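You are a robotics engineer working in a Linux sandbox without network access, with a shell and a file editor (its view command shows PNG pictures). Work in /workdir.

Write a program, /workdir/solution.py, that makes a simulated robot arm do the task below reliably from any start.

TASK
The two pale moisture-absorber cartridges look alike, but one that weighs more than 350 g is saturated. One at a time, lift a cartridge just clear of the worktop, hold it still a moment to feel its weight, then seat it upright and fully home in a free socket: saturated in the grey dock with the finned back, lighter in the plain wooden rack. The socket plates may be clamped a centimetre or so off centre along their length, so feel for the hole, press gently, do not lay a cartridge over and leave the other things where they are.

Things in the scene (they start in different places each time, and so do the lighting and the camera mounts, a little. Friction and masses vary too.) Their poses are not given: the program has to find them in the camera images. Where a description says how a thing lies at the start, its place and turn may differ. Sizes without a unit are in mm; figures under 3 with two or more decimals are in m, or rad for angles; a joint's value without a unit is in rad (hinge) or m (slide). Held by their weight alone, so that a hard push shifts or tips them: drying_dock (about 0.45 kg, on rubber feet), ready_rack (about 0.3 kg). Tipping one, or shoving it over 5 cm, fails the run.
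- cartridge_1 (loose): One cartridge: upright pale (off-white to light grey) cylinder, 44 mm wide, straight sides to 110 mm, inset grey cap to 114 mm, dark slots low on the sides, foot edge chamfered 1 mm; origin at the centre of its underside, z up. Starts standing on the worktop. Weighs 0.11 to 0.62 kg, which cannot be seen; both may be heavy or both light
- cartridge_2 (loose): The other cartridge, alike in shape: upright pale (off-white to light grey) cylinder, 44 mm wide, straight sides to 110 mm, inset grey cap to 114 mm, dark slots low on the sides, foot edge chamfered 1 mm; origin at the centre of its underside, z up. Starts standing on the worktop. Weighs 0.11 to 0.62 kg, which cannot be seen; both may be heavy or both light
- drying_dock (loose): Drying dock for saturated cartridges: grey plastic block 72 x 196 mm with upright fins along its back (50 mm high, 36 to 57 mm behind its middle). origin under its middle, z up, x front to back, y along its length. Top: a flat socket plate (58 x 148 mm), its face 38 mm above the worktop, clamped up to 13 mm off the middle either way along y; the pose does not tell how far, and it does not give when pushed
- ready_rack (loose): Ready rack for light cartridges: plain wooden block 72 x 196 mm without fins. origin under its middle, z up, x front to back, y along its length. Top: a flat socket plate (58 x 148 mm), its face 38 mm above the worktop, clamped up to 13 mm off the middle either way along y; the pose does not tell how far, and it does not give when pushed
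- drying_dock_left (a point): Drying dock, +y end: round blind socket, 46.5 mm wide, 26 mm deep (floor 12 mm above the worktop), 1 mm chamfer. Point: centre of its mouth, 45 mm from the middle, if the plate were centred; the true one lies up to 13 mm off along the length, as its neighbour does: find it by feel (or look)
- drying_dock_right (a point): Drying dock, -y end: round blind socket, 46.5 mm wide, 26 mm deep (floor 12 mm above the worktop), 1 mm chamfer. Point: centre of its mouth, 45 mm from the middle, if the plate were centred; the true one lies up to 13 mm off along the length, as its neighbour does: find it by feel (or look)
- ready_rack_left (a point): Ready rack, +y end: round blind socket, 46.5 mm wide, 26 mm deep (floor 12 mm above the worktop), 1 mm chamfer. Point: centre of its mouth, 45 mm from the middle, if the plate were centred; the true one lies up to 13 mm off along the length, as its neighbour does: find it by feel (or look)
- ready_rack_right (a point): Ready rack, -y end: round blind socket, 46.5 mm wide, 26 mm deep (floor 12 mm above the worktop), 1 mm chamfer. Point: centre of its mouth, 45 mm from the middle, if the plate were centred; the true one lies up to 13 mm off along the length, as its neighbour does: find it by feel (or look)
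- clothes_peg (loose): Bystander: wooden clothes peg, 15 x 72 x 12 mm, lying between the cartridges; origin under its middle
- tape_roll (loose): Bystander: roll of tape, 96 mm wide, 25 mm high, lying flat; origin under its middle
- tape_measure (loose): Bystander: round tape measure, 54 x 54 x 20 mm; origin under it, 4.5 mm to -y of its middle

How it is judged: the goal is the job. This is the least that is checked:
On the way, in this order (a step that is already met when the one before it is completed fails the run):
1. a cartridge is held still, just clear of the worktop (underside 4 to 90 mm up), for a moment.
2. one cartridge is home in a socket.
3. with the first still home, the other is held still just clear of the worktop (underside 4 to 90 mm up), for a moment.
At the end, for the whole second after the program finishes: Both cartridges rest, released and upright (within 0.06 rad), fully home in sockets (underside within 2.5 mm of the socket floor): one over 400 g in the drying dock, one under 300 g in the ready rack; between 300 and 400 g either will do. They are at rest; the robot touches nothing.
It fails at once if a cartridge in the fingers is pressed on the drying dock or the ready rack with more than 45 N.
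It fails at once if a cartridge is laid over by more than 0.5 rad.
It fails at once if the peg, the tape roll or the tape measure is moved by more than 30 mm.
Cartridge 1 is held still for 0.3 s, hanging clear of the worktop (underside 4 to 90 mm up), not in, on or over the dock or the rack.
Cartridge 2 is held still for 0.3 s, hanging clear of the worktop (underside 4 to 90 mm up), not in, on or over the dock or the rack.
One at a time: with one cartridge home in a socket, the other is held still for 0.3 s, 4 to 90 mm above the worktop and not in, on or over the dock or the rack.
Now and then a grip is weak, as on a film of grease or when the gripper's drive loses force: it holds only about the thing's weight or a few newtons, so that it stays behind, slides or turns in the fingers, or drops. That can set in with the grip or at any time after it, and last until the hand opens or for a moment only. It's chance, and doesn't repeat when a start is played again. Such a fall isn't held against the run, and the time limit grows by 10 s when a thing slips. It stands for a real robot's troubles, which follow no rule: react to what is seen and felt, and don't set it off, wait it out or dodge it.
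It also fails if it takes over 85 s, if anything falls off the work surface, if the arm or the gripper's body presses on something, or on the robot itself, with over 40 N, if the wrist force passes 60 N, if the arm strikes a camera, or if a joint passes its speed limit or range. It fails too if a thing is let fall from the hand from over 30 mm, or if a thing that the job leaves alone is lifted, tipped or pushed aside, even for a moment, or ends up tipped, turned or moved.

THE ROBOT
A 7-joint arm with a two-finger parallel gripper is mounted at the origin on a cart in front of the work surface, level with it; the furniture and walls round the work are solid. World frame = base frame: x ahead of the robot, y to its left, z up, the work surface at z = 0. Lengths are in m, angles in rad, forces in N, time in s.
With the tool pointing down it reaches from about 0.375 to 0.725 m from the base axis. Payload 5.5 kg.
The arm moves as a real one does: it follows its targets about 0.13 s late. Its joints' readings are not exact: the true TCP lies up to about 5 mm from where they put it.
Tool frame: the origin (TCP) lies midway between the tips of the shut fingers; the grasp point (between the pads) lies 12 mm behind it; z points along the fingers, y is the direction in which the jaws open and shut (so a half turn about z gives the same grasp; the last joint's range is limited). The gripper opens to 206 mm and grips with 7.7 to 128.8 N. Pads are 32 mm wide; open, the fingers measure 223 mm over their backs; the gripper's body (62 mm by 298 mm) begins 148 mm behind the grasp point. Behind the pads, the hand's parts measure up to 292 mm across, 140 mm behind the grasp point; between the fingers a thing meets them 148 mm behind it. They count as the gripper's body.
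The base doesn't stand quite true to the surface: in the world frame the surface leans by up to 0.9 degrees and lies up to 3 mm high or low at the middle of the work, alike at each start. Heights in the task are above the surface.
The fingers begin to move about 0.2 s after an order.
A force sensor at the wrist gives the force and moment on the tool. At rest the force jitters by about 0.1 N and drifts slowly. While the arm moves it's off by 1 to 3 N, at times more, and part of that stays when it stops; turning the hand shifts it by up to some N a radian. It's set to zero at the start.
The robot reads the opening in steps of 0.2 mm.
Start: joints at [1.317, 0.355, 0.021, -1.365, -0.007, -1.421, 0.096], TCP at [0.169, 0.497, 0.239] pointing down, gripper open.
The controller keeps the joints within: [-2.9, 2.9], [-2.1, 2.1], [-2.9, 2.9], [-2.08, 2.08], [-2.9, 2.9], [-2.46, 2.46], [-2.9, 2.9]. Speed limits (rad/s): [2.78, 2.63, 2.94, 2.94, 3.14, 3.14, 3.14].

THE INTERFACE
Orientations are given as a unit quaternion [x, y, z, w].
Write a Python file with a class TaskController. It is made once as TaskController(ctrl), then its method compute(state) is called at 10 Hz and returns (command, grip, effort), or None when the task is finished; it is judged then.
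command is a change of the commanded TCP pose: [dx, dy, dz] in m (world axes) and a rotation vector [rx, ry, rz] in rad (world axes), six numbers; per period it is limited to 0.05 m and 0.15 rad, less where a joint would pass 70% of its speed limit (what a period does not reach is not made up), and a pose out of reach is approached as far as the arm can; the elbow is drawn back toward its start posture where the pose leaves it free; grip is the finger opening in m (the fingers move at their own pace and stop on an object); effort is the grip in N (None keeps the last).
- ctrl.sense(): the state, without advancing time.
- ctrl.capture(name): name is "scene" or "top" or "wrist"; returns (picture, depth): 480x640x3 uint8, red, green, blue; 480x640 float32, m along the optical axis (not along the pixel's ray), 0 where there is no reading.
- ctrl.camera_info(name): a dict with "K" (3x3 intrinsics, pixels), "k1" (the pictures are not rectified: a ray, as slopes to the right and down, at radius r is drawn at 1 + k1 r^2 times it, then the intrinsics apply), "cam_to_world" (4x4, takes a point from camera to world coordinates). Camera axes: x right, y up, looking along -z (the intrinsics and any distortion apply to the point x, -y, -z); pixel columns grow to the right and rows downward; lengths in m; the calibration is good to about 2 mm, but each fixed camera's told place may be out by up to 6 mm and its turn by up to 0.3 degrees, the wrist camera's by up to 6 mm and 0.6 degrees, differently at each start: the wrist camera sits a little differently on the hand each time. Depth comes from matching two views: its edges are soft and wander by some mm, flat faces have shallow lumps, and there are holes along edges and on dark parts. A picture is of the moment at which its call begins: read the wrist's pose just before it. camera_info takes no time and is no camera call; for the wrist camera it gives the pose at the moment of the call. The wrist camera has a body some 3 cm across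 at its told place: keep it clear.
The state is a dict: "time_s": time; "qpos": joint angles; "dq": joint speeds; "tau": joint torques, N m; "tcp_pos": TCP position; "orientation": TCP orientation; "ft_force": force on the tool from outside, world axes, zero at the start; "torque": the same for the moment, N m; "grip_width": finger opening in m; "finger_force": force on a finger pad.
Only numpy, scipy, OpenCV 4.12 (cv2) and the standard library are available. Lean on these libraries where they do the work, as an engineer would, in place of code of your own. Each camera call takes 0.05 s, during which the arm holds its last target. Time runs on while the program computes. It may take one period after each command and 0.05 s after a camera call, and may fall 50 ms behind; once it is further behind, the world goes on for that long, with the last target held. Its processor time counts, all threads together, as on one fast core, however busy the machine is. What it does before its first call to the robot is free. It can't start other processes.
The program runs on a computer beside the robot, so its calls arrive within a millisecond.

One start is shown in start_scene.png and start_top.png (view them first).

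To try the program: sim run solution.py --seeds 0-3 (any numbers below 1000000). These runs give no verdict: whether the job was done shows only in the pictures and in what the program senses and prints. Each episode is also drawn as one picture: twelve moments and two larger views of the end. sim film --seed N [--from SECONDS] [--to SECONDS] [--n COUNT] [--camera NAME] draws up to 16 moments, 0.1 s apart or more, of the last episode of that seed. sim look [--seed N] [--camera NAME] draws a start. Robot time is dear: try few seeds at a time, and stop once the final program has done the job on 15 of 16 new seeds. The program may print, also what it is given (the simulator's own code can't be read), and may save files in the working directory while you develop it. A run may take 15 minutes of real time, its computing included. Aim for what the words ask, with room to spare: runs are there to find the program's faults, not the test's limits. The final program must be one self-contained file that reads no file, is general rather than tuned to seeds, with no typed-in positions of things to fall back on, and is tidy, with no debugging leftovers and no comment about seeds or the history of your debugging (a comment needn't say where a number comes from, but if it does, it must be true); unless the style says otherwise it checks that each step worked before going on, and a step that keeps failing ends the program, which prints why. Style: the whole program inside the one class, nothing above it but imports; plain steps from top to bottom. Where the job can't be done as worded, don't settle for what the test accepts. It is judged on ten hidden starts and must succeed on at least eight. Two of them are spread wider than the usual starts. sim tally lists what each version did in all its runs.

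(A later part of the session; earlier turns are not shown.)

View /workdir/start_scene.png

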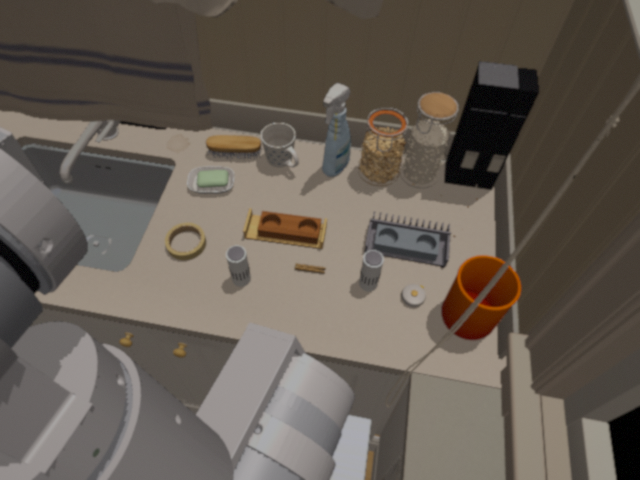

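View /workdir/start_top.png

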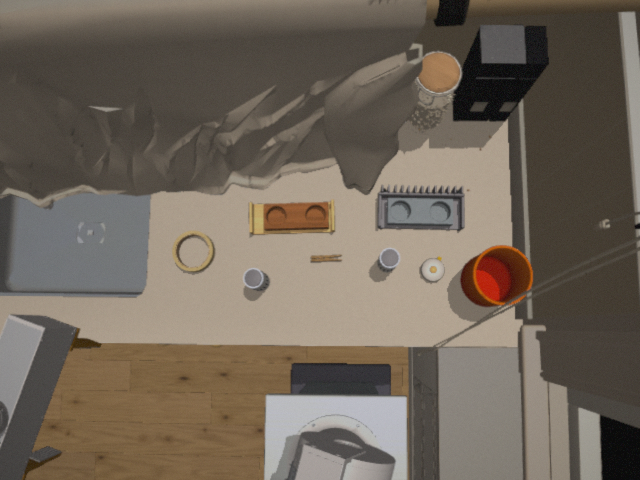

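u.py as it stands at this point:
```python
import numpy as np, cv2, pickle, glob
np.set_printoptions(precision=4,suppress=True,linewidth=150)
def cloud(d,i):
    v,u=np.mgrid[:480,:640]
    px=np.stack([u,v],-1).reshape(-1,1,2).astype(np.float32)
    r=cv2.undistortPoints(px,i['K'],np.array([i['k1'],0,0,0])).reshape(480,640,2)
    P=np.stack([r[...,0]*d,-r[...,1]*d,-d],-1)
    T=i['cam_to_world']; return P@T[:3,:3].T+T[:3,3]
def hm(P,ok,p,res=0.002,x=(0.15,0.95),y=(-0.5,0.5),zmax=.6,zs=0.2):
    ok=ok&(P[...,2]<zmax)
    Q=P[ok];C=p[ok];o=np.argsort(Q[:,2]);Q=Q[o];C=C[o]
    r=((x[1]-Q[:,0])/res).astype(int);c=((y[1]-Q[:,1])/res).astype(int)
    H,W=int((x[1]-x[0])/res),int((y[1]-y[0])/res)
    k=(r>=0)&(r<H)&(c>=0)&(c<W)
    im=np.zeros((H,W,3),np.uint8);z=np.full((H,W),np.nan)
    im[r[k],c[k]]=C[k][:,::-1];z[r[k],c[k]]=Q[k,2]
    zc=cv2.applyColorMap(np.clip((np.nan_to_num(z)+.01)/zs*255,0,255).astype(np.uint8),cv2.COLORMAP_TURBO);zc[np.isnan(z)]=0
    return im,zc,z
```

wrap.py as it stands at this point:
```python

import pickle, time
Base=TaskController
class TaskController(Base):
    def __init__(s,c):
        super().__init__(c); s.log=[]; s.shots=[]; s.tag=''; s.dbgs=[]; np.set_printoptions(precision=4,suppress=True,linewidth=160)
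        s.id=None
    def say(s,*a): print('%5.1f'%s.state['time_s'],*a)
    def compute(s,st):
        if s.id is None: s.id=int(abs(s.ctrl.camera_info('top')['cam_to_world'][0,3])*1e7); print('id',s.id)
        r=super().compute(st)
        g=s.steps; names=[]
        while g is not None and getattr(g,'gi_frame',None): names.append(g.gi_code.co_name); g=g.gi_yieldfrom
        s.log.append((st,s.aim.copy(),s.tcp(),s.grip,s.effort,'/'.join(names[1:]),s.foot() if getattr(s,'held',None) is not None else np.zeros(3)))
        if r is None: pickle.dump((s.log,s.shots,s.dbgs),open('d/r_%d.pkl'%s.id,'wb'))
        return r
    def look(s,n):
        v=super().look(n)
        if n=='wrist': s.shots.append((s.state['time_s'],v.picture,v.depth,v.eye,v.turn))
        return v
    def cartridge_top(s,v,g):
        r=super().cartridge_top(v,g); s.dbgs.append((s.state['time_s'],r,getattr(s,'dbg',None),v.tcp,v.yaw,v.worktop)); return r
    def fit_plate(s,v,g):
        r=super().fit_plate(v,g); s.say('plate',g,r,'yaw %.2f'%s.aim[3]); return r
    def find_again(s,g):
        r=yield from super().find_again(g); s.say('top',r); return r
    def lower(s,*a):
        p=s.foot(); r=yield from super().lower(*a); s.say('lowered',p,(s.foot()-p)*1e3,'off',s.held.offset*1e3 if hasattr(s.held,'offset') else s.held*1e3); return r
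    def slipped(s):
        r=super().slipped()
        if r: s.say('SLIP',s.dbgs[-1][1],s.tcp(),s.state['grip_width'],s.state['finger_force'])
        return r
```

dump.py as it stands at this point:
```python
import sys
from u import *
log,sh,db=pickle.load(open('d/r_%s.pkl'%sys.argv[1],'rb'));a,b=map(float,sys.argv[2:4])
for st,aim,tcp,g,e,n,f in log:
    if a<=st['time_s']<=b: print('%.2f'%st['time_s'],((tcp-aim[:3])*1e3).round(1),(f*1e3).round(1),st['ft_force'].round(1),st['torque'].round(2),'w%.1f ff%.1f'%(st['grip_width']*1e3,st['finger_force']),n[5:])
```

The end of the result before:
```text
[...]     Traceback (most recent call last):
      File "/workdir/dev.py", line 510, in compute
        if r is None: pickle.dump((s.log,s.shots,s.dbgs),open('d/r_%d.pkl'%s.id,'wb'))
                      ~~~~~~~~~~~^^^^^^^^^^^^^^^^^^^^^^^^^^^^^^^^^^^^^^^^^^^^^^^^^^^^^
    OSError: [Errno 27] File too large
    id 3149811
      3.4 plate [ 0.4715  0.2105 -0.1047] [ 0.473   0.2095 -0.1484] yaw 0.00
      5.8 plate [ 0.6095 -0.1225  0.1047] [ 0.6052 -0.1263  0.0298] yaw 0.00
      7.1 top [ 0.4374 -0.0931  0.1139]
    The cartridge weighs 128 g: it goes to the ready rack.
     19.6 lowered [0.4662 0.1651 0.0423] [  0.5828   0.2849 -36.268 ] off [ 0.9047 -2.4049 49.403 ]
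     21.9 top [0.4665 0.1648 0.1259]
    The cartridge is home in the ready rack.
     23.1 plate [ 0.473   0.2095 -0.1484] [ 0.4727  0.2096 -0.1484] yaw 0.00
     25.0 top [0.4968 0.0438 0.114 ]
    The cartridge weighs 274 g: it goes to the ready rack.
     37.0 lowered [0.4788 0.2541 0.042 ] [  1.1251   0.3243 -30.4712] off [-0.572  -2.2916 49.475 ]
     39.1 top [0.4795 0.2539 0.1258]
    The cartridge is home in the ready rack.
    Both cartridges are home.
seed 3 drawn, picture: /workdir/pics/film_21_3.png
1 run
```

```bash
cd /workdir; ulimit -f; ls -la d/r_*; python3 - <<'E'
s=open('wrap.py').read()
s=s.replace("s.shots.append((s.state['time_s'],v.picture,v.depth,v.eye,v.turn))","s.shots.append((s.state['time_s'],v.picture,v.depth,v.eye,v.turn))")
s=s.replace("if r is None: pickle.dump((s.log,s.shots,s.dbgs),open('d/r_%d.pkl'%s.id,'wb'))","""if r is None:
            sh=[(t,cv2.imencode('.jpg',p)[1],np.uint16(d[::2,::2]*1e4),e,u) for t,p,d,e,u in s.shots[:160]]
            db=[(d[0],d[1],None if d[2] is None else (np.float16(d[2][0][::2,::2]),)+d[2][1:])+d[3:] for d in s.dbgs]
            pickle.dump((s.log,sh,db),open('d/r_%d.pkl'%s.id,'wb'))""")
open('wrap.py','w').write(s)
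E
cat solution.py wrap.py > dev.py; sim run dev.py --seeds 7
```

View /workdir/pics/film_21_3.png

```text
unlimited
-rw-r--r-- 1 agent agent 67108864 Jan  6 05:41 d/r_3149811.pkl
seed 7: ran (42.82 s, 0.37 s of it while the program computed)
  peaks (forces smoothed over 0.04 s; joint_speed as a share of its limit): {'wrist_N': 14.76, 'joint_speed': 0.24}
  printed:
    id 3148990
      4.3 plate [0.6635 0.0725 0.1047] [0.6654 0.0693 0.1301] yaw 0.00
      6.6 plate [ 0.6065 -0.2335 -0.1047] [ 0.6058 -0.2356 -0.1147] yaw 0.00
      8.2 top [0.4465 0.0176 0.1143]
    The cartridge weighs 281 g: it goes to the ready rack.
     20.0 lowered [0.6714 0.025  0.0425] [  0.4736  -0.3655 -30.1824] off [-0.1186  2.146  50.0215]
     22.4 top [0.6719 0.0245 0.1264]
    The cartridge is home in the ready rack.
     23.6 plate [0.6654 0.0693 0.1301] [0.666  0.0695 0.1301] yaw 0.00
     25.3 top [0.4396 0.1807 0.1142]
    The cartridge weighs 615 g: it goes to the drying dock.
     39.2 lowered [ 0.6113 -0.1906  0.0434] [ -0.1006   0.0663 -30.9481] off [-0.7031  2.0497 49.7709]
     41.4 top [ 0.6118 -0.1901  0.1266]
    The cartridge is home in the drying dock.
    Both cartridges are home.
seed 7 drawn, picture: /workdir/pics/film_22_7.png
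1 run
```

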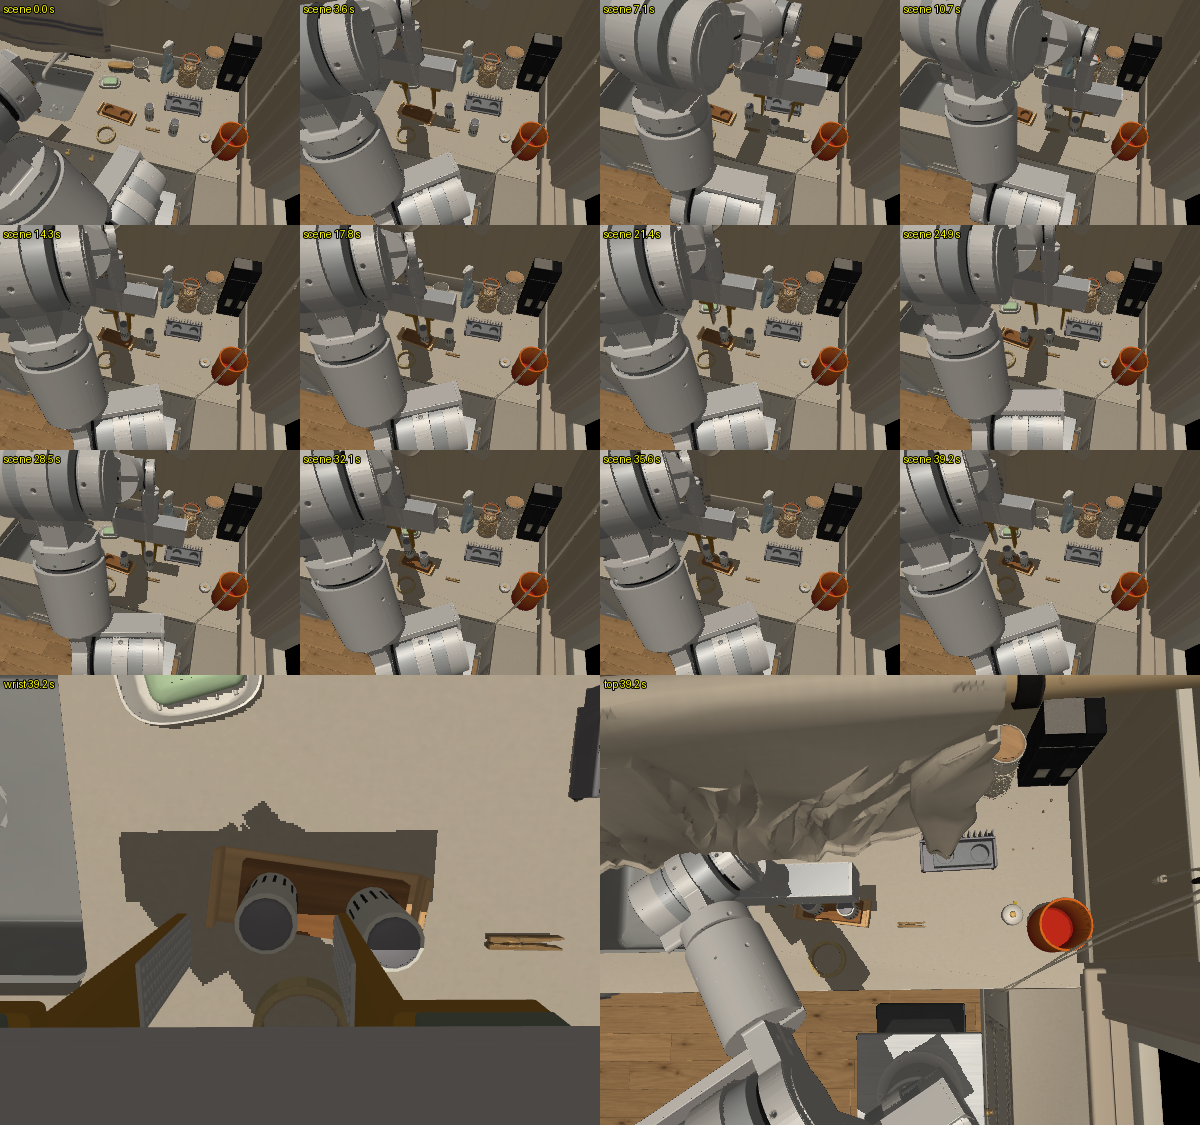

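```bash
cd /workdir; python3 dump.py 3148990 8 21.5; python3 dump.py 3148990 35.5 40;  cat > sh.py <<'E'
import sys
from u import *
log,sh,db=pickle.load(open('d/r_%s.pkl'%sys.argv[1],'rb'));a,b=map(float,sys.argv[2:4])
S=[s for s in sh if a<=s[0]<=b];S=S[::max(1,-(-len(S)//12))]
ims=[]
for s in S:
    im=cv2.resize(cv2.imdecode(s[1],1)[...,::-1],(480,360));cv2.putText(im,'%.2f'%s[0],(5,25),0,.8,(0,0,255),2);ims.append(im)
ims+=[ims[0]*0]*(-len(ims)%4)
cv2.imwrite('m.png',np.vstack([np.hstack(ims[i:i+4]) for i in range(0,len(ims),4)]))
for t,r,d,tcp,yaw,w in db:
    if a<=t<=b: print('%.2f'%t,None if r is None else (((r-tcp+[0,0,w])*1e3).round(1),'h %.1f'%(r[2]*1e3),d[2]*1e3),'w %.1f'%(w*1e3))
E
python3 sh.py 3148990 8 24
```

View /workdir/m.png

```text
8.02 [ 2.8 -3.8  0.4] [0. 0. 0.] [-1.   0.7  0.6] [0.12 0.13 0.  ] w109.9 ff0.0 find_again/find_again/settle
8.12 [0.6 0.2 0.6] [0. 0. 0.] [-0.9  0.7 -0.2] [0.07 0.09 0.  ] w109.9 ff0.0 find_again/find_again/settle
8.22 [-1.6  0.2  0.7] [0. 0. 0.] [ 0.  -0.3 -0.2] [-0.01  0.02 -0.01] w109.9 ff0.0 pick_and_weigh/move
8.37 [-5.6 -1.   0.8] [0. 0. 0.] [ 0.1 -0.7 -0.4] [-0.05  0.02 -0.  ] w109.9 ff0.0 pick_and_weigh/move
8.47 [-7.  -0.9  0.9] [0. 0. 0.] [-0.8 -0.3 -0.2] [-0.04  0.12 -0.01] w109.9 ff0.0 pick_and_weigh/move
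8.57 [-2.5 -0.4  5. ] [0. 0. 0.] [-0.2 -0.2  0.2] [-0.04  0.05 -0.01] w94.3 ff0.0 pick_and_weigh/move
8.67 [ 2.   0.1 15.2] [0. 0. 0.] [ 1.1 -0.2  0.9] [ 0.   -0.1   0.01] w86.1 ff0.0 pick_and_weigh/move
8.77 [ 2.4 -0.1 27.2] [0. 0. 0.] [-0.9 -1.2  1.4] [-0.05  0.12  0.01] w85.2 ff0.0 pick_and_weigh/move
8.87 [ 4.8 -0.1 36. ] [0. 0. 0.] [ 1.4 -0.1  1.5] [-0.01 -0.06  0.  ] w85.0 ff0.0 pick_and_weigh/move
8.97 [ 2.8 -0.4 38.3] [0. 0. 0.] [0.1 0.4 0.8] [-0.02  0.06  0.01] w85.0 ff0.0 pick_and_weigh/move
9.07 [ 1.2 -0.6 36. ] [0. 0. 0.] [-0.5  0.1 -0.2] [-0.03  0.05 -0.  ] w85.0 ff0.0 pick_and_weigh/move
9.17 [ 0.6 -0.6 29.4] [0. 0. 0.] [ 1.4 -0.3 -1.2] [-0.02  0.02 -0.  ] w85.0 ff0.0 pick_and_weigh/move
9.27 [-0.1 -0.6 18.1] [0. 0. 0.] [ 0.3 -0.3 -2.2] [-0.03  0.02  0.  ] w85.0 ff0.0 pick_and_weigh/move
9.37 [-1.  -0.7  6.5] [0. 0. 0.] [-0.2 -0.6 -1.3] [-0.02  0.03  0.01] w85.0 ff0.0 pick_and_weigh/settle
9.47 [-1.2 -0.5  0.9] [0. 0. 0.] [-0.5 -0.4 -1.3] [-0.03  0.03 -0.  ] w85.0 ff0.0 pick_and_weigh/settle
9.57 [-0.3 -0.1  0.3] [0. 0. 0.] [-0.2  0.2  0.1] [-0.01  0.01 -0.  ] w85.0 ff0.0 pick_and_weigh/settle
9.67 [-0.1  0.1  0.3] [0. 0. 0.] [-0.2  0.   0.4] [-0.    0.01 -0.  ] w85.0 ff0.0 pick_and_weigh/mean_force
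9.77 [-0.1  0.2  0.4] [0. 0. 0.] [-0.3 -0.1  0.4] [-0.    0.02 -0.01] w85.0 ff0.0 pick_and_weigh/mean_force
9.87 [-0.2  0.3  0.4] [0. 0. 0.] [-0.2 -0.1  0.4] [-0.02  0.02  0.  ] w85.0 ff0.0 pick_and_weigh/mean_force
9.97 [-0.3  0.3  0.5] [0. 0. 0.] [-0.1 -0.2  0.5] [-0.01  0.02 -0.01] w85.0 ff0.0 pick_and_weigh/mean_force
10.07 [-0.4  0.3  0.5] [0. 0. 0.] [-0.1 -0.1  0.4] [-0.01  0.01  0.01] w85.0 ff0.0 pick_and_weigh/jaws
10.17 [-0.6  0.3  0.6] [0. 0. 0.] [-0.1 -0.2  0.4] [-0.01  0.02 -0.02] w85.0 ff0.0 pick_and_weigh/jaws
10.27 [-0.7  0.3  0.5] [0. 0. 0.] [-0.1 -0.   0.3] [-0.01  0.    0.  ] w85.0 ff0.0 pick_and_weigh/jaws
10.37 [-0.9  0.2  0.2] [0. 0. 0.] [-0.4 -0.4  0.1] [-0.05  0.04  0.  ] w69.2 ff0.0 pick_and_weigh/jaws
10.47 [-0.5  0.2  0.2] [0. 0. 0.] [ 0.1 -1.8  0.9] [-0.25  0.   -0.02] w44.8 ff0.2 pick_and_weigh/jaws
10.57 [-0.1  0.4  0.3] [0. 0. 0.] [-0.   0.3 -1.9] [0.02 0.01 0.  ] w42.6 ff39.9 pick_and_weigh/jaws
10.67 [ 0.   0.4 -0.6] [446.8  19.7   0.4] [-0.1  0.  -2.1] [-0.01  0.04  0.01] w42.6 ff39.9 pick_and_weigh/move
10.82 [ 0.2  0.4 -2.8] [447.   19.7   0.5] [-0.3  0.1 -2. ] [-0.01  0.02 -0.  ] w42.6 ff39.9 pick_and_weigh/move
10.92 [ 0.9  0.4 -5.6] [447.7  19.8   0.9] [-0.2  0.1 -2.3] [-0.02  0.05  0.01] w42.6 ff39.9 pick_and_weigh/move
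11.02 [ 1.5  0.4 -8.1] [448.3  19.8   1.8] [ 1.   0.5 -2.4] [-0.01 -0.06  0.01] w42.6 ff39.9 pick_and_weigh/move
11.12 [-0.   0.3 -9.2] [446.7  19.7   3.8] [-0.3  0.2 -3.4] [-0.04  0.04 -0.01] w42.6 ff39.9 pick_and_weigh/move
11.22 [-0.1  0.5 -7.5] [446.7  19.9   7.7] [-0.8 -0.5 -2.4] [-0.02  0.03 -0.01] w42.6 ff39.9 pick_and_weigh/move
11.32 [ 0.5  0.9 -4.1] [447.2  20.2  12.1] [ 0.2 -0.7 -1.7] [-0.02 -0.   -0.  ] w42.6 ff39.9 pick_and_weigh/move
11.42 [ 0.8  1.1 -1. ] [447.6  20.4  15.2] [ 0.2 -0.7 -2. ] [-0.04  0.01  0.  ] w42.6 ff39.9 pick_and_weigh/settle
11.52 [0.7 1.1 0.3] [447.5  20.4  16.5] [ 0.3 -0.5 -2.2] [-0.03  0.01 -0.01] w42.6 ff39.9 pick_and_weigh/settle
11.62 [0.3 1.  0.4] [447.1  20.3  16.6] [ 0.3 -0.8 -2.4] [-0.05  0.04 -0.02] w42.6 ff39.9 pick_and_weigh/settle
11.72 [0.2 0.9 0.5] [446.9  20.2  16.6] [ 0.4 -0.8 -2.2] [-0.03  0.02 -0.01] w42.6 ff39.9 pick_and_weigh/mean_force
11.82 [0.1 0.7 0.5] [446.9  20.1  16.7] [ 0.4 -0.7 -2.3] [-0.03  0.01 -0.02] w42.6 ff39.9 pick_and_weigh/mean_force
11.92 [0.  0.7 0.5] [446.8  20.   16.7] [ 0.4 -0.6 -2.3] [-0.03  0.02 -0.01] w42.6 ff39.9 pick_and_weigh/mean_force
12.02 [0.1 0.6 0.6] [446.9  19.9  16.8] [ 0.3 -0.5 -2.5] [-0.04  0.02 -0.  ] w42.6 ff39.9 pick_and_weigh/mean_force
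12.12 [0.4 0.6 0.8] [447.2  19.9  17. ] [ 0.4 -0.5 -2.2] [-0.02  0.02 -0.01] w42.6 ff39.9 pick_and_weigh/mean_force
12.22 [0.5 0.5 0.9] [447.3  19.9  17.1] [ 0.6 -0.7 -2.3] [-0.03  0.02 -0.01] w42.6 ff39.9 pick_and_weigh/mean_force
12.32 [0.5 0.4 0.9] [447.3  19.8  17.1] [ 0.5 -0.6 -2.4] [-0.04  0.01 -0.02] w42.6 ff39.9 pick_and_weigh/mean_force
12.42 [ 0.5  0.4 -5.7] [447.3  19.7  17.1] [ 0.4 -0.6 -2.3] [-0.02  0.02 -0.01] w42.6 ff39.9 carry/move
12.62 [ -0.2   0.2 -20.2] [446.5  19.6  17.4] [ 0.9 -0.4 -3. ] [-0.02 -0.04 -0.  ] w42.6 ff39.9 carry/move
12.77 [ -1.7   0.6 -30.1] [445.1  19.9  22.2] [ 0.6  0.1 -4.1] [-0.03 -0.1  -0.01] w42.6 ff39.9 carry/move
12.92 [  0.1   0.8 -21.2] [446.9  20.2  37.9] [ 0.1  0.6 -2.2] [-0.01 -0.13 -0.02] w42.6 ff39.9 carry/move
13.07 [-1.6  0.8 -5.3] [449.   20.3  53.8] [ 0.6 -0.6 -0.8] [-0.01 -0.07 -0.01] w42.6 ff39.9 carry/move
13.22 [-12.7   0.3   0.8] [448.4  20.   60. ] [-0.1 -0.6 -2.4] [-0.05  0.06 -0.01] w42.6 ff39.9 carry/move
13.37 [-25.6   0.2   2.7] [451.5  20.3  61.9] [-1.1 -0.3 -1.7] [ 0.06  0.16 -0.01] w42.6 ff39.9 carry/move
13.52 [-35.2  -0.4   2.1] [462.3  20.2  61.5] [-1.3 -0.7 -2.2] [-0.03  0.13 -0.01] w42.6 ff39.9 carry/move
13.67 [-41.7  -0.1   0.7] [479.1  21.   60.4] [-0.9 -0.8 -2.9] [0.   0.07 0.01] w42.6 ff39.9 carry/move
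13.82 [-46.6  -0.8   0.4] [499.4  20.9  60.3] [-0.3 -0.4 -1.6] [-0.02  0.07 -0.01] w42.6 ff39.9 carry/move
13.97 [-49.   -1.    0.5] [522.9  21.3  60.6] [ 0.2  0.2 -2.9] [0.   0.02 0.  ] w42.6 ff39.9 carry/move
14.12 [-48.9  -0.9   0.5] [548.3  22.   60.8] [-0.7  0.4 -2.1] [0.   0.02 0.  ] w42.6 ff39.9 carry/move
14.27 [-46.4  -0.9   0.4] [574.1  22.6  61. ] [-0.5  0.1 -1.9] [ 0.04 -0.03 -0.01] w42.6 ff39.9 carry/move
14.42 [-41.5  -0.8   0.3] [599.4  23.1  61.2] [ 0.5  0.4 -2.5] [ 0.03 -0.06  0.01] w42.6 ff39.9 carry/move
14.57 [-34.2  -0.6   0.3] [622.7  23.7  61.3] [ 0.9  0.6 -2.9] [ 0.01 -0.07  0.  ] w42.6 ff39.9 carry/move
14.72 [-24.5  -0.4   0.2] [642.9  24.2  61.5] [ 0.6  0.2 -1.8] [ 0.03 -0.09 -0.01] w42.6 ff39.9 carry/move
14.87 [-12.4  -0.1   0.1] [658.9  24.6  61.5] [ 1.2  0.4 -1.1] [ 0.01 -0.12 -0.01] w42.6 ff39.9 carry/move
15.02 [-2.2  0.3  4.1] [669.1  24.9  61.4] [ 1.1 -0.5 -2.2] [ 0.   -0.14  0.01] w42.6 ff39.9 carry/move
15.17 [ 0.3  0.4 11.5] [671.5  25.   61.1] [ 1.2  0.2 -1.8] [-0.01 -0.14  0.01] w42.6 ff39.9 carry/move
15.32 [-0.2  0.2 14.1] [671.1  24.8  59.5] [-0.3 -0.7 -0.4] [-0.04  0.12  0.  ] w42.6 ff39.9 carry/move
15.47 [-0.6  0.5  5.7] [670.6  25.1  51.1] [-0.4  0.3 -2.5] [-0.02  0.06  0.01] w42.6 ff39.9 insert/settle
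15.57 [-1.6  0.4  1.1] [669.7  25.1  46.5] [-0.7 -0.1 -2.6] [ 0.02  0.03 -0.01] w43.0 ff14.0 insert/settle
15.67 [-1.2  0.1 -0.1] [670.   24.7  45.3] [-0.5 -0.7 -2.2] [-0.04  0.03 -0.  ] w43.0 ff14.0 insert/settle
15.77 [-0.5  0.2 -0.2] [670.7  24.8  45.2] [-0.1 -0.4 -1.9] [-0.02  0.03  0.01] w43.0 ff14.0 insert/settle
15.87 [-0.1  0.3 -0.3] [671.1  24.9  45.1] [-0.4  0.  -1.9] [-0.01  0.04 -0.  ] w43.0 ff14.0 insert/settle
15.97 [-0.1  0.5  1.4] [671.   25.3  45.2] [-0.4 -0.3 -2. ] [-0.02  0.02  0.  ] w43.0 ff14.0 insert/move
16.17 [-0.5  0.7  2.6] [670.7  25.4  44.6] [-0.7  0.1 -1.7] [0.   0.05 0.  ] w43.0 ff14.0 insert/move
16.27 [-0.1  0.6  2. ] [671.2  25.2  44. ] [-0.1  0.1 -2.3] [-0.01  0.03 -0.01] w43.0 ff14.0 insert/settle
16.37 [0.1 0.4 1.1] [671.4  25.1  43.1] [-0.2 -0.3 -2.4] [-0.04  0.02  0.  ] w43.0 ff14.0 insert/settle
16.47 [-0.1  0.3  0.6] [671.2  25.   42.6] [-0.1 -0.3 -2.1] [-0.03  0.04  0.  ] w43.0 ff14.0 insert/settle
16.57 [0.1 0.4 0.5] [671.4  25.   42.5] [-0.  -0.1 -2. ] [-0.01  0.02  0.02] w43.0 ff14.0 insert/lower/lower/mean_force
16.67 [0.3 0.4 0.5] [671.6  25.   42.5] [-0.  -0.2 -2.1] [-0.03  0.02 -0.  ] w43.0 ff14.0 insert/lower/lower/mean_force
16.77 [0.2 0.4 0.3] [671.5  25.   42.3] [-0.  -0.3 -2.3] [-0.03  0.01  0.01] w43.0 ff14.0 insert/lower/lower/mean_force
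16.87 [-0.   0.4  0.7] [671.2  25.   42. ] [ 0.1 -0.5 -2.3] [-0.02  0.03 -0.02] w43.0 ff14.0 insert/lower/lower
16.97 [-0.1  0.4  1.2] [671.2  25.   41.8] [-0.1 -0.3 -2.1] [-0.04  0.03 -0.01] w43.0 ff14.0 insert/lower/lower
17.07 [0.1 0.4 1.5] [671.4  25.   41.4] [ 0.  -0.3 -2.3] [-0.02 -0.    0.  ] w43.0 ff14.0 insert/lower/lower
17.17 [0.1 0.4 1.7] [671.3  25.   40.9] [-0.  -0.6 -2. ] [-0.02  0.03 -0.  ] w43.0 ff14.0 insert/lower/lower
17.27 [0.1 0.4 1.8] [671.3  25.   40.3] [ 0.1 -0.4 -2.2] [-0.02  0.01  0.  ] w43.0 ff14.0 insert/lower/lower
17.37 [0.2 0.4 2. ] [671.4  25.   39.8] [-0.  -0.4 -1.9] [-0.02  0.03  0.  ] w43.0 ff14.0 insert/lower/lower
17.47 [0.3 0.4 2.3] [671.5  25.   39.4] [ 0.  -0.5 -2.2] [-0.04  0.03 -0.01] w43.0 ff14.0 insert/lower/lower
17.57 [0.4 0.4 2.5] [671.6  25.   38.9] [ 0.  -0.2 -2.2] [-0.02  0.02  0.01] w43.0 ff14.0 insert/lower/lower
17.67 [0.4 0.4 2.7] [671.7  25.   38.4] [ 0.1 -0.2 -2.1] [-0.02  0.03 -0.02] w43.0 ff14.0 insert/lower/lower
17.77 [0.5 0.4 2.9] [671.7  25.   37.9] [ 0.1 -0.2 -2.2] [-0.02  0.02  0.01] w43.0 ff14.0 insert/lower/lower
17.87 [0.6 0.4 3.2] [671.8  25.   37.5] [-0.  -0.2 -2.5] [-0.02  0.03 -0.  ] w43.0 ff14.0 insert/lower/lower
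17.97 [0.7 0.4 3.4] [671.9  25.   37. ] [ 0.2 -0.2 -1.8] [-0.01  0.02 -0.  ] w43.0 ff14.0 insert/lower/lower
18.07 [0.6 0.4 3.1] [671.8  25.   36. ] [ 0.1 -0.2 -1.8] [-0.02  0.03 -0.  ] w43.0 ff14.0 insert/lower/lower
18.17 [0.4 0.4 3.8] [671.6  25.   34.7] [-0.1 -0.  -2.2] [-0.02  0.02  0.01] w43.0 ff14.0 insert/lower/lower
18.27 [0.3 0.4 4.6] [671.5  25.   33.5] [-0.  -0.5 -1.7] [-0.03  0.02  0.01] w43.0 ff14.0 insert/lower/lower
18.37 [0.4 0.4 4.9] [671.7  25.   31.8] [-0.4 -0.1 -1.7] [-0.03  0.01 -0.02] w43.0 ff14.0 insert/lower/lower
18.47 [0.2 0.4 4.8] [671.4  25.1  29.7] [-0.4 -0.1 -1.8] [-0.03  0.03  0.01] w43.0 ff14.0 insert/lower/lower
18.57 [0.  0.5 4.6] [671.3  25.1  27.5] [-0.5 -0.2 -2.1] [-0.02  0.02  0.01] w43.0 ff14.0 insert/lower/lower
18.67 [0.1 0.5 4.6] [671.3  25.2  25.5] [ 0.1 -0.2 -2.3] [-0.03  0.03 -0.  ] w43.0 ff14.0 insert/lower/lower
18.77 [0.2 0.6 4.7] [671.4  25.3  23.6] [ 0.1 -0.5 -2.1] [-0.02  0.02 -0.01] w43.0 ff14.0 insert/lower/lower
18.87 [0.2 0.7 4.7] [671.4  25.3  21.6] [ 0.4 -0.2 -1.6] [-0.03  0.01  0.02] w43.0 ff14.0 insert/lower/lower
18.97 [0.2 0.8 3.4] [671.4  25.4  19.6] [-0.1 -0.7 -2. ] [-0.03  0.03  0.  ] w43.0 ff14.0 insert/lower/lower
19.07 [0.1 0.8 2.2] [671.3  25.5  17.7] [ 0.3 -0.4 -2.5] [-0.04  0.02 -0.01] w43.0 ff14.0 insert/lower/lower
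19.17 [-0.1  0.8  1.7] [671.2  25.5  16.5] [ 0.2 -0.6 -2.6] [-0.02  0.05 -0.  ] w43.0 ff14.0 insert/lower/lower
19.27 [0.2 0.8 1.9] [671.4  25.4  16. ] [ 0.1 -0.4 -2.2] [-0.03  0.01 -0.01] w43.0 ff14.0 insert/lower/lower
19.37 [0.4 0.8 2.1] [671.6  25.4  15.5] [ 0.2 -0.2 -2.3] [-0.03  0.02 -0.01] w43.0 ff14.0 insert/lower/lower
19.47 [0.3 0.7 2.1] [671.5  25.4  14.8] [ 0.  -0.3 -2.2] [-0.01  0.03 -0.01] w43.0 ff14.0 insert/lower/lower
19.57 [0.2 0.6 2. ] [671.4  25.2  14. ] [ 0.  -0.  -2.5] [-0.01  0.04 -0.02] w43.0 ff14.0 insert/lower/lower
19.67 [0.2 0.3 1.9] [671.4  24.9  13.2] [-0.2 -0.1 -2.5] [-0.04  0.02  0.01] w43.0 ff14.0 insert/lower/lower
19.77 [0.2 0.1 1.9] [671.4  24.7  12.5] [-0.4 -0.3  0.2] [-0.07  0.06  0.01] w43.0 ff14.0 insert/lower/lower
19.87 [ 0.5 -0.   0.5] [671.8  24.6  12.4] [-1.8  0.1 10.3] [0.25 0.61 0.01] w43.0 ff14.0 insert/lower/lower
19.97 [ 0.6 -0.   0.5] [671.9  24.5  12.4] [-3.  -0.6 14.6] [0.1  0.85 0.04] w43.0 ff14.0 release/jaws
20.12 [ 0.6 -0.1  0.5] [671.9  24.4  12.4] [-2.6  0.8 12.2] [0.5  0.79 0.03] w43.0 ff14.0 release/jaws
20.22 [ 0.6 -0.1  0.5] [671.9  24.4  12.5] [-2.5  0.8 12.1] [0.49 0.77 0.03] w43.0 ff14.0 release/jaws
20.32 [ 0.6 -0.4  0.4] [671.8  24.1  12.4] [0.1 0.1 0.1] [-0.01 -0.   -0.  ] w58.2 ff0.0 release/jaws
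20.42 [ 0.5 -0.7  0.4] [671.8  23.8  12.4] [-0.1 -0.3 -0.2] [-0.05  0.04 -0.  ] w65.0 ff0.0 release/jaws
20.52 [ 0.5 -0.3  0.3] [671.8  24.2  12.3] [-0.1 -0.3 -0. ] [-0.04  0.02 -0.  ] w65.9 ff0.0 release/jaws
20.62 [ 0.5  0.2 -3.7] [671.7  24.7  12.2] [-0.  -0.4  0. ] [-0.01  0.01  0.  ] w66.1 ff0.0 release/move
20.72 [  0.5   0.4 -14.2] [671.8  24.9  12.1] [-0.2 -0.4 -0.1] [-0.04  0.03  0.01] w66.1 ff0.0 release/move
20.82 [ -1.4   0.4 -28.7] [669.9  24.9  12.3] [ 0.8  0.  -0.9] [-0.01 -0.04 -0.  ] w66.1 ff0.0 release/move
20.92 [ -5.    0.1 -39.4] [666.3  24.6  18.5] [-1.3 -0.1 -2.2] [-0.04  0.1   0.  ] w66.1 ff0.0 release/move
21.02 [ -2.7   0.2 -40.3] [668.5  24.7  34.4] [ 0.2  0.5 -1. ] [-0.02  0.01  0.  ] w66.1 ff0.0 release/move
21.12 [  0.    0.3 -36. ] [671.3  24.8  53.4] [0.5 0.1 0.2] [-0.02 -0.02 -0.02] w66.1 ff0.0 release/move
21.22 [  0.7   0.3 -28.9] [672.   24.8  70.9] [ 0.5 -0.1  0.6] [-0.03  0.02 -0.  ] w66.1 ff0.0 release/move
21.32 [  1.1   0.4 -17.7] [672.4  24.9  85.9] [-0.1 -0.4  0.4] [-0.03  0.03 -0.01] w66.1 ff0.0 release/move
21.42 [ 1.7  0.5 -3.7] [673.   25.   97.3] [-0.3 -0.2  1.4] [-0.03  0.02 -0.01] w66.1 ff0.0 find_again/find_again/travel/move
35.57 [0.3 0.6 2.7] [ 611.2 -190.4   44.7] [-0.1 -0.5 -6. ] [-0.04  0.   -0.01] w43.0 ff14.0 insert/settle
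35.67 [0.5 0.3 2.1] [ 611.4 -190.6   44.1] [-0.1 -0.4 -6. ] [-0.04 -0.    0.01] w43.0 ff14.0 insert/settle
35.77 [0.4 0.3 1.6] [ 611.3 -190.6   43.6] [-0.2 -0.4 -6.1] [-0.03  0.05  0.01] w43.0 ff14.0 insert/settle
35.87 [0.4 0.3 1.4] [ 611.3 -190.6   43.4] [-0.1 -0.4 -6. ] [-0.04  0.02  0.01] w43.0 ff14.0 insert/lower/lower/mean_force
35.97 [0.5 0.3 1.2] [ 611.4 -190.6   43.2] [-0.2 -0.4 -6.2] [-0.03  0.02 -0.  ] w43.0 ff14.0 insert/lower/lower/mean_force
36.07 [0.4 0.3 1. ] [ 611.3 -190.6   43. ] [-0.2 -0.3 -6.2] [-0.04  0.03 -0.  ] w43.0 ff14.0 insert/lower/lower/mean_force
36.17 [0.3 0.4 1.4] [ 611.2 -190.6   42.7] [-0.  -0.5 -5.9] [-0.05  0.02 -0.  ] w43.0 ff14.0 insert/lower/lower
36.27 [0.2 0.4 1.8] [ 611.1 -190.6   42.4] [-0.2 -0.4 -5.8] [-0.02  0.02  0.  ] w43.0 ff14.0 insert/lower/lower
36.37 [0.3 0.3 2.1] [ 611.2 -190.6   42. ] [ 0.1 -0.2 -6. ] [-0.03  0.01 -0.02] w43.0 ff14.0 insert/lower/lower
36.47 [0.3 0.4 2.2] [ 611.2 -190.6   41.4] [-0.1 -0.4 -5.8] [-0.03  0.03 -0.02] w43.0 ff14.0 insert/lower/lower
36.57 [0.2 0.4 2.3] [ 611.1 -190.6   40.8] [-0.3 -0.5 -5.9] [-0.03  0.03  0.  ] w43.0 ff14.0 insert/lower/lower
36.67 [0.3 0.3 2.5] [ 611.2 -190.6   40.3] [-0.1 -0.2 -6.1] [-0.03  0.03 -0.  ] w43.0 ff14.0 insert/lower/lower
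36.77 [0.4 0.3 2.7] [ 611.3 -190.6   39.8] [-0.2 -0.4 -5.7] [-0.04  0.03 -0.  ] w43.0 ff14.0 insert/lower/lower
36.87 [0.5 0.3 2.9] [ 611.4 -190.6   39.3] [-0.5 -0.2 -5.8] [-0.04  0.03  0.01] w43.0 ff14.0 insert/lower/lower
36.97 [0.6 0.3 3.1] [ 611.5 -190.6   38.8] [-0.4 -0.1 -5.6] [-0.02  0.05 -0.01] w43.0 ff14.0 insert/lower/lower
37.07 [0.5 0.3 2.9] [ 611.4 -190.6   37.9] [ 0.2 -0.8 -5.5] [-0.04  0.01  0.  ] w43.0 ff14.0 insert/lower/lower
37.17 [0.3 0.3 2.4] [ 611.2 -190.6   36.7] [ 0.2 -0.5 -5.9] [-0.03  0.02 -0.01] w43.0 ff14.0 insert/lower/lower
37.27 [0.2 0.4 2. ] [ 611.1 -190.5   35.6] [ 0.  -0.5 -6.1] [-0.04  0.02 -0.02] w43.0 ff14.0 insert/lower/lower
37.37 [0.1 0.4 3.2] [ 611.  -190.5   34.8] [ 0.4 -0.2 -5.9] [-0.04  0.03 -0.01] w43.0 ff14.0 insert/lower/lower
37.47 [0.2 0.3 4.5] [ 611.2 -190.6   34.1] [-0.3 -0.2 -5.6] [-0.02  0.05  0.01] w43.0 ff14.0 insert/lower/lower
37.57 [0.5 0.3 5. ] [ 611.4 -190.6   32.6] [-0.2 -0.2 -6.1] [-0.03  0.01 -0.  ] w43.0 ff14.0 insert/lower/lower
37.67 [0.2 0.4 4.8] [ 611.1 -190.6   30.4] [-0.  -0.4 -5.9] [-0.04  0.02  0.  ] w43.0 ff14.0 insert/lower/lower
37.77 [-0.   0.4  4.6] [ 610.9 -190.5   28.2] [ 0.2  0.2 -6.1] [-0.01  0.02 -0.  ] w43.0 ff14.0 insert/lower/lower
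37.87 [0.  0.4 4.6] [ 610.9 -190.5   26.2] [-0.  -0.2 -5.7] [-0.03  0.02 -0.01] w43.0 ff14.0 insert/lower/lower
37.97 [0.1 0.4 4.7] [ 611.  -190.5   24.3] [-0.2 -0.2 -5.8] [-0.01  0.01 -0.01] w43.0 ff14.0 insert/lower/lower
38.07 [0.2 0.4 4.7] [ 611.1 -190.5   22.3] [-0.3  0.1 -5.7] [-0.03  0.02  0.01] w43.0 ff14.0 insert/lower/lower
38.17 [0.2 0.4 3.4] [ 611.1 -190.5   20.3] [ 0.   0.2 -5.7] [-0.03  0.03  0.  ] w43.0 ff14.0 insert/lower/lower
38.27 [0.1 0.4 2.2] [ 611.  -190.5   18.4] [ 0.2  0.  -5.9] [-0.03  0.    0.  ] w43.0 ff14.0 insert/lower/lower
38.37 [-0.1  0.5  1.7] [ 610.8 -190.5   17.2] [-0.1 -0.1 -5.9] [-0.03  0.04 -0.  ] w43.0 ff14.0 insert/lower/lower
38.47 [0.1 0.4 1.9] [ 611.  -190.5   16.7] [-0.2 -0.2 -5.7] [-0.03  0.03  0.01] w43.0 ff14.0 insert/lower/lower
38.57 [0.3 0.3 2.1] [ 611.2 -190.6   16.2] [-0.  -0.4 -6. ] [-0.04  0.02 -0.  ] w43.0 ff14.0 insert/lower/lower
38.67 [0.3 0.3 2.1] [ 611.2 -190.6   15.5] [ 0.3 -0.1 -5.6] [-0.01  0.    0.  ] w43.0 ff14.0 insert/lower/lower
38.77 [0.2 0.4 2. ] [ 611.1 -190.6   14.7] [ 0.3 -0.2 -5.8] [-0.03  0.   -0.01] w43.0 ff14.0 insert/lower/lower
38.87 [0.2 0.4 1.9] [ 611.1 -190.5   13.9] [ 0.1 -0.2 -5.6] [-0.03  0.   -0.01] w43.0 ff14.0 insert/lower/lower
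38.97 [0.2 0.4 1.9] [ 611.1 -190.5   13.2] [-0.1 -0.2 -6. ] [-0.02  0.01 -0.01] w43.0 ff14.0 insert/lower/lower
39.07 [0.2 0.4 0.4] [ 611.1 -190.5   12.6] [ 0.2  0.8 -0.1] [ 0.26  0.05 -0.01] w43.0 ff14.0 insert/lower/lower
39.17 [0.3 0.4 0.3] [ 611.4 -190.5   12.5] [-1.3  1.9  8.1] [ 0.6   0.49 -0.01] w43.0 ff14.0 release/jaws
39.32 [0.4 0.4 0.2] [ 611.5 -190.5   12.5] [-2.   2.   9.1] [ 0.63  0.66 -0.01] w43.0 ff14.0 release/jaws
39.42 [0.4 0.4 0.2] [ 611.5 -190.5   12.5] [-2.3  2.1 10. ] [ 0.71  0.75 -0.01] w43.0 ff14.0 release/jaws
39.52 [0.4 0.2 0.2] [ 611.5 -190.6   12.5] [ 0.4 -0.3  0.4] [-0.04 -0.01 -0.01] w58.2 ff0.0 release/jaws
39.62 [0.4 0.2 0.2] [ 611.5 -190.7   12.5] [ 0.  -0.1  0.2] [-0.01 -0.   -0.  ] w65.0 ff0.0 release/jaws
39.72 [0.5 0.2 0.2] [ 611.6 -190.7   12.4] [ 0.  -0.2  0.3] [-0.04  0.02 -0.  ] w65.9 ff0.0 release/jaws
39.82 [ 0.4  0.2 -3.8] [ 611.5 -190.6   12.4] [ 0.1 -0.4  0.3] [-0.02  0.01  0.  ] w66.1 ff0.0 release/move
39.92 [  0.3   0.3 -14.2] [ 611.4 -190.5   12.3] [-0.  -0.3  0.6] [-0.02  0.01 -0.  ] w66.1 ff0.0 release/move
8.22 (array([  7.5,  -0.4, -42.6]), 'h 114.3', array([-2.,  0.])) w 3.8
10.67 (array([ 0.3,  1.7, 50. ]), 'h 114.4', array([-2.5 , -0.25])) w 3.9
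12.42 (array([ 0.4,  1.9, 49.9]), 'h 131.1', array([-1.25,  1.75])) w 3.9
12.42 (array([ 0.3,  1.9, 49.9]), 'h 131.1', array([-4.  ,  0.75])) w 3.9
12.62 (array([ 0.4,  1.7, 50. ]), 'h 131.4', array([-0.5,  0.5])) w 3.9
12.77 (array([ 0.6,  1.8, 49.9]), 'h 136.2', array([-3.  , -2.25])) w 3.9
12.92 (array([ 0.4,  1.8, 50. ]), 'h 151.9', array([-3.5 , -0.75])) w 3.9
13.07 (array([ 0. ,  1.6, 50. ]), 'h 167.8', array([-2.5, -1. ])) w 3.9
13.22 (array([-0.1,  1.6, 49.9]), 'h 173.9', array([-4.25, -2.25])) w 3.9
13.37 (array([-0.1,  1.6, 50. ]), 'h 175.9', array([-1.25,  2.25])) w 3.9
13.52 (array([-0. ,  1.9, 49.9]), 'h 175.4', array([0.25, 0.5 ])) w 3.8
13.67 (array([ 0.1,  1.7, 49.9]), 'h 174.3', array([-3.5, -0.5])) w 3.7
13.82 (array([ 0.1,  1.9, 50. ]), 'h 174.3', array([-3.25,  2.75])) w 3.5
13.97 (array([-0.1,  1.9, 50.1]), 'h 174.7', array([-2.75,  2.  ])) w 3.4
14.12 (array([ 0.,  2., 50.]), 'h 174.8', array([-2.75, -0.5 ])) w 3.2
14.27 (array([-0.2,  2.1, 50. ]), 'h 175.0', array([-2.25,  0.5 ])) w 3.1
14.42 (array([-0. ,  2.1, 50. ]), 'h 175.3', array([-1.75,  0.25])) w 2.9
14.57 (array([-0. ,  2.2, 50. ]), 'h 175.4', array([-2.  ,  0.25])) w 2.8
14.72 (array([-0.2,  2. , 49.9]), 'h 175.4', array([-1.75,  0.  ])) w 2.6
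14.87 (array([-0.2,  2.1, 50.1]), 'h 175.6', array([-1.75,  0.25])) w 2.5
15.02 (array([-0.3,  2. , 50.1]), 'h 175.5', array([-2.,  0.])) w 2.5
15.17 (array([-0. ,  2.1, 50. ]), 'h 175.2', array([-1.75,  0.25])) w 2.5
15.32 (array([-0.2,  2.2, 50. ]), 'h 173.6', array([-1.75,  0.25])) w 2.5
15.97 (array([-0.2,  2.1, 50. ]), 'h 159.1', array([-1.75,  0.25])) w 2.5
15.97 (array([-0.1,  2.1, 50. ]), 'h 159.1', array([-1.5 ,  0.25])) w 2.5
19.97 (array([-0.1,  2. , 50.1]), 'h 126.4', array([-1.5,  0. ])) w 2.4
22.42 (array([  0.8,   1.8, -31.5]), 'h 126.4', array([-1.25,  0.25])) w 2.3
```

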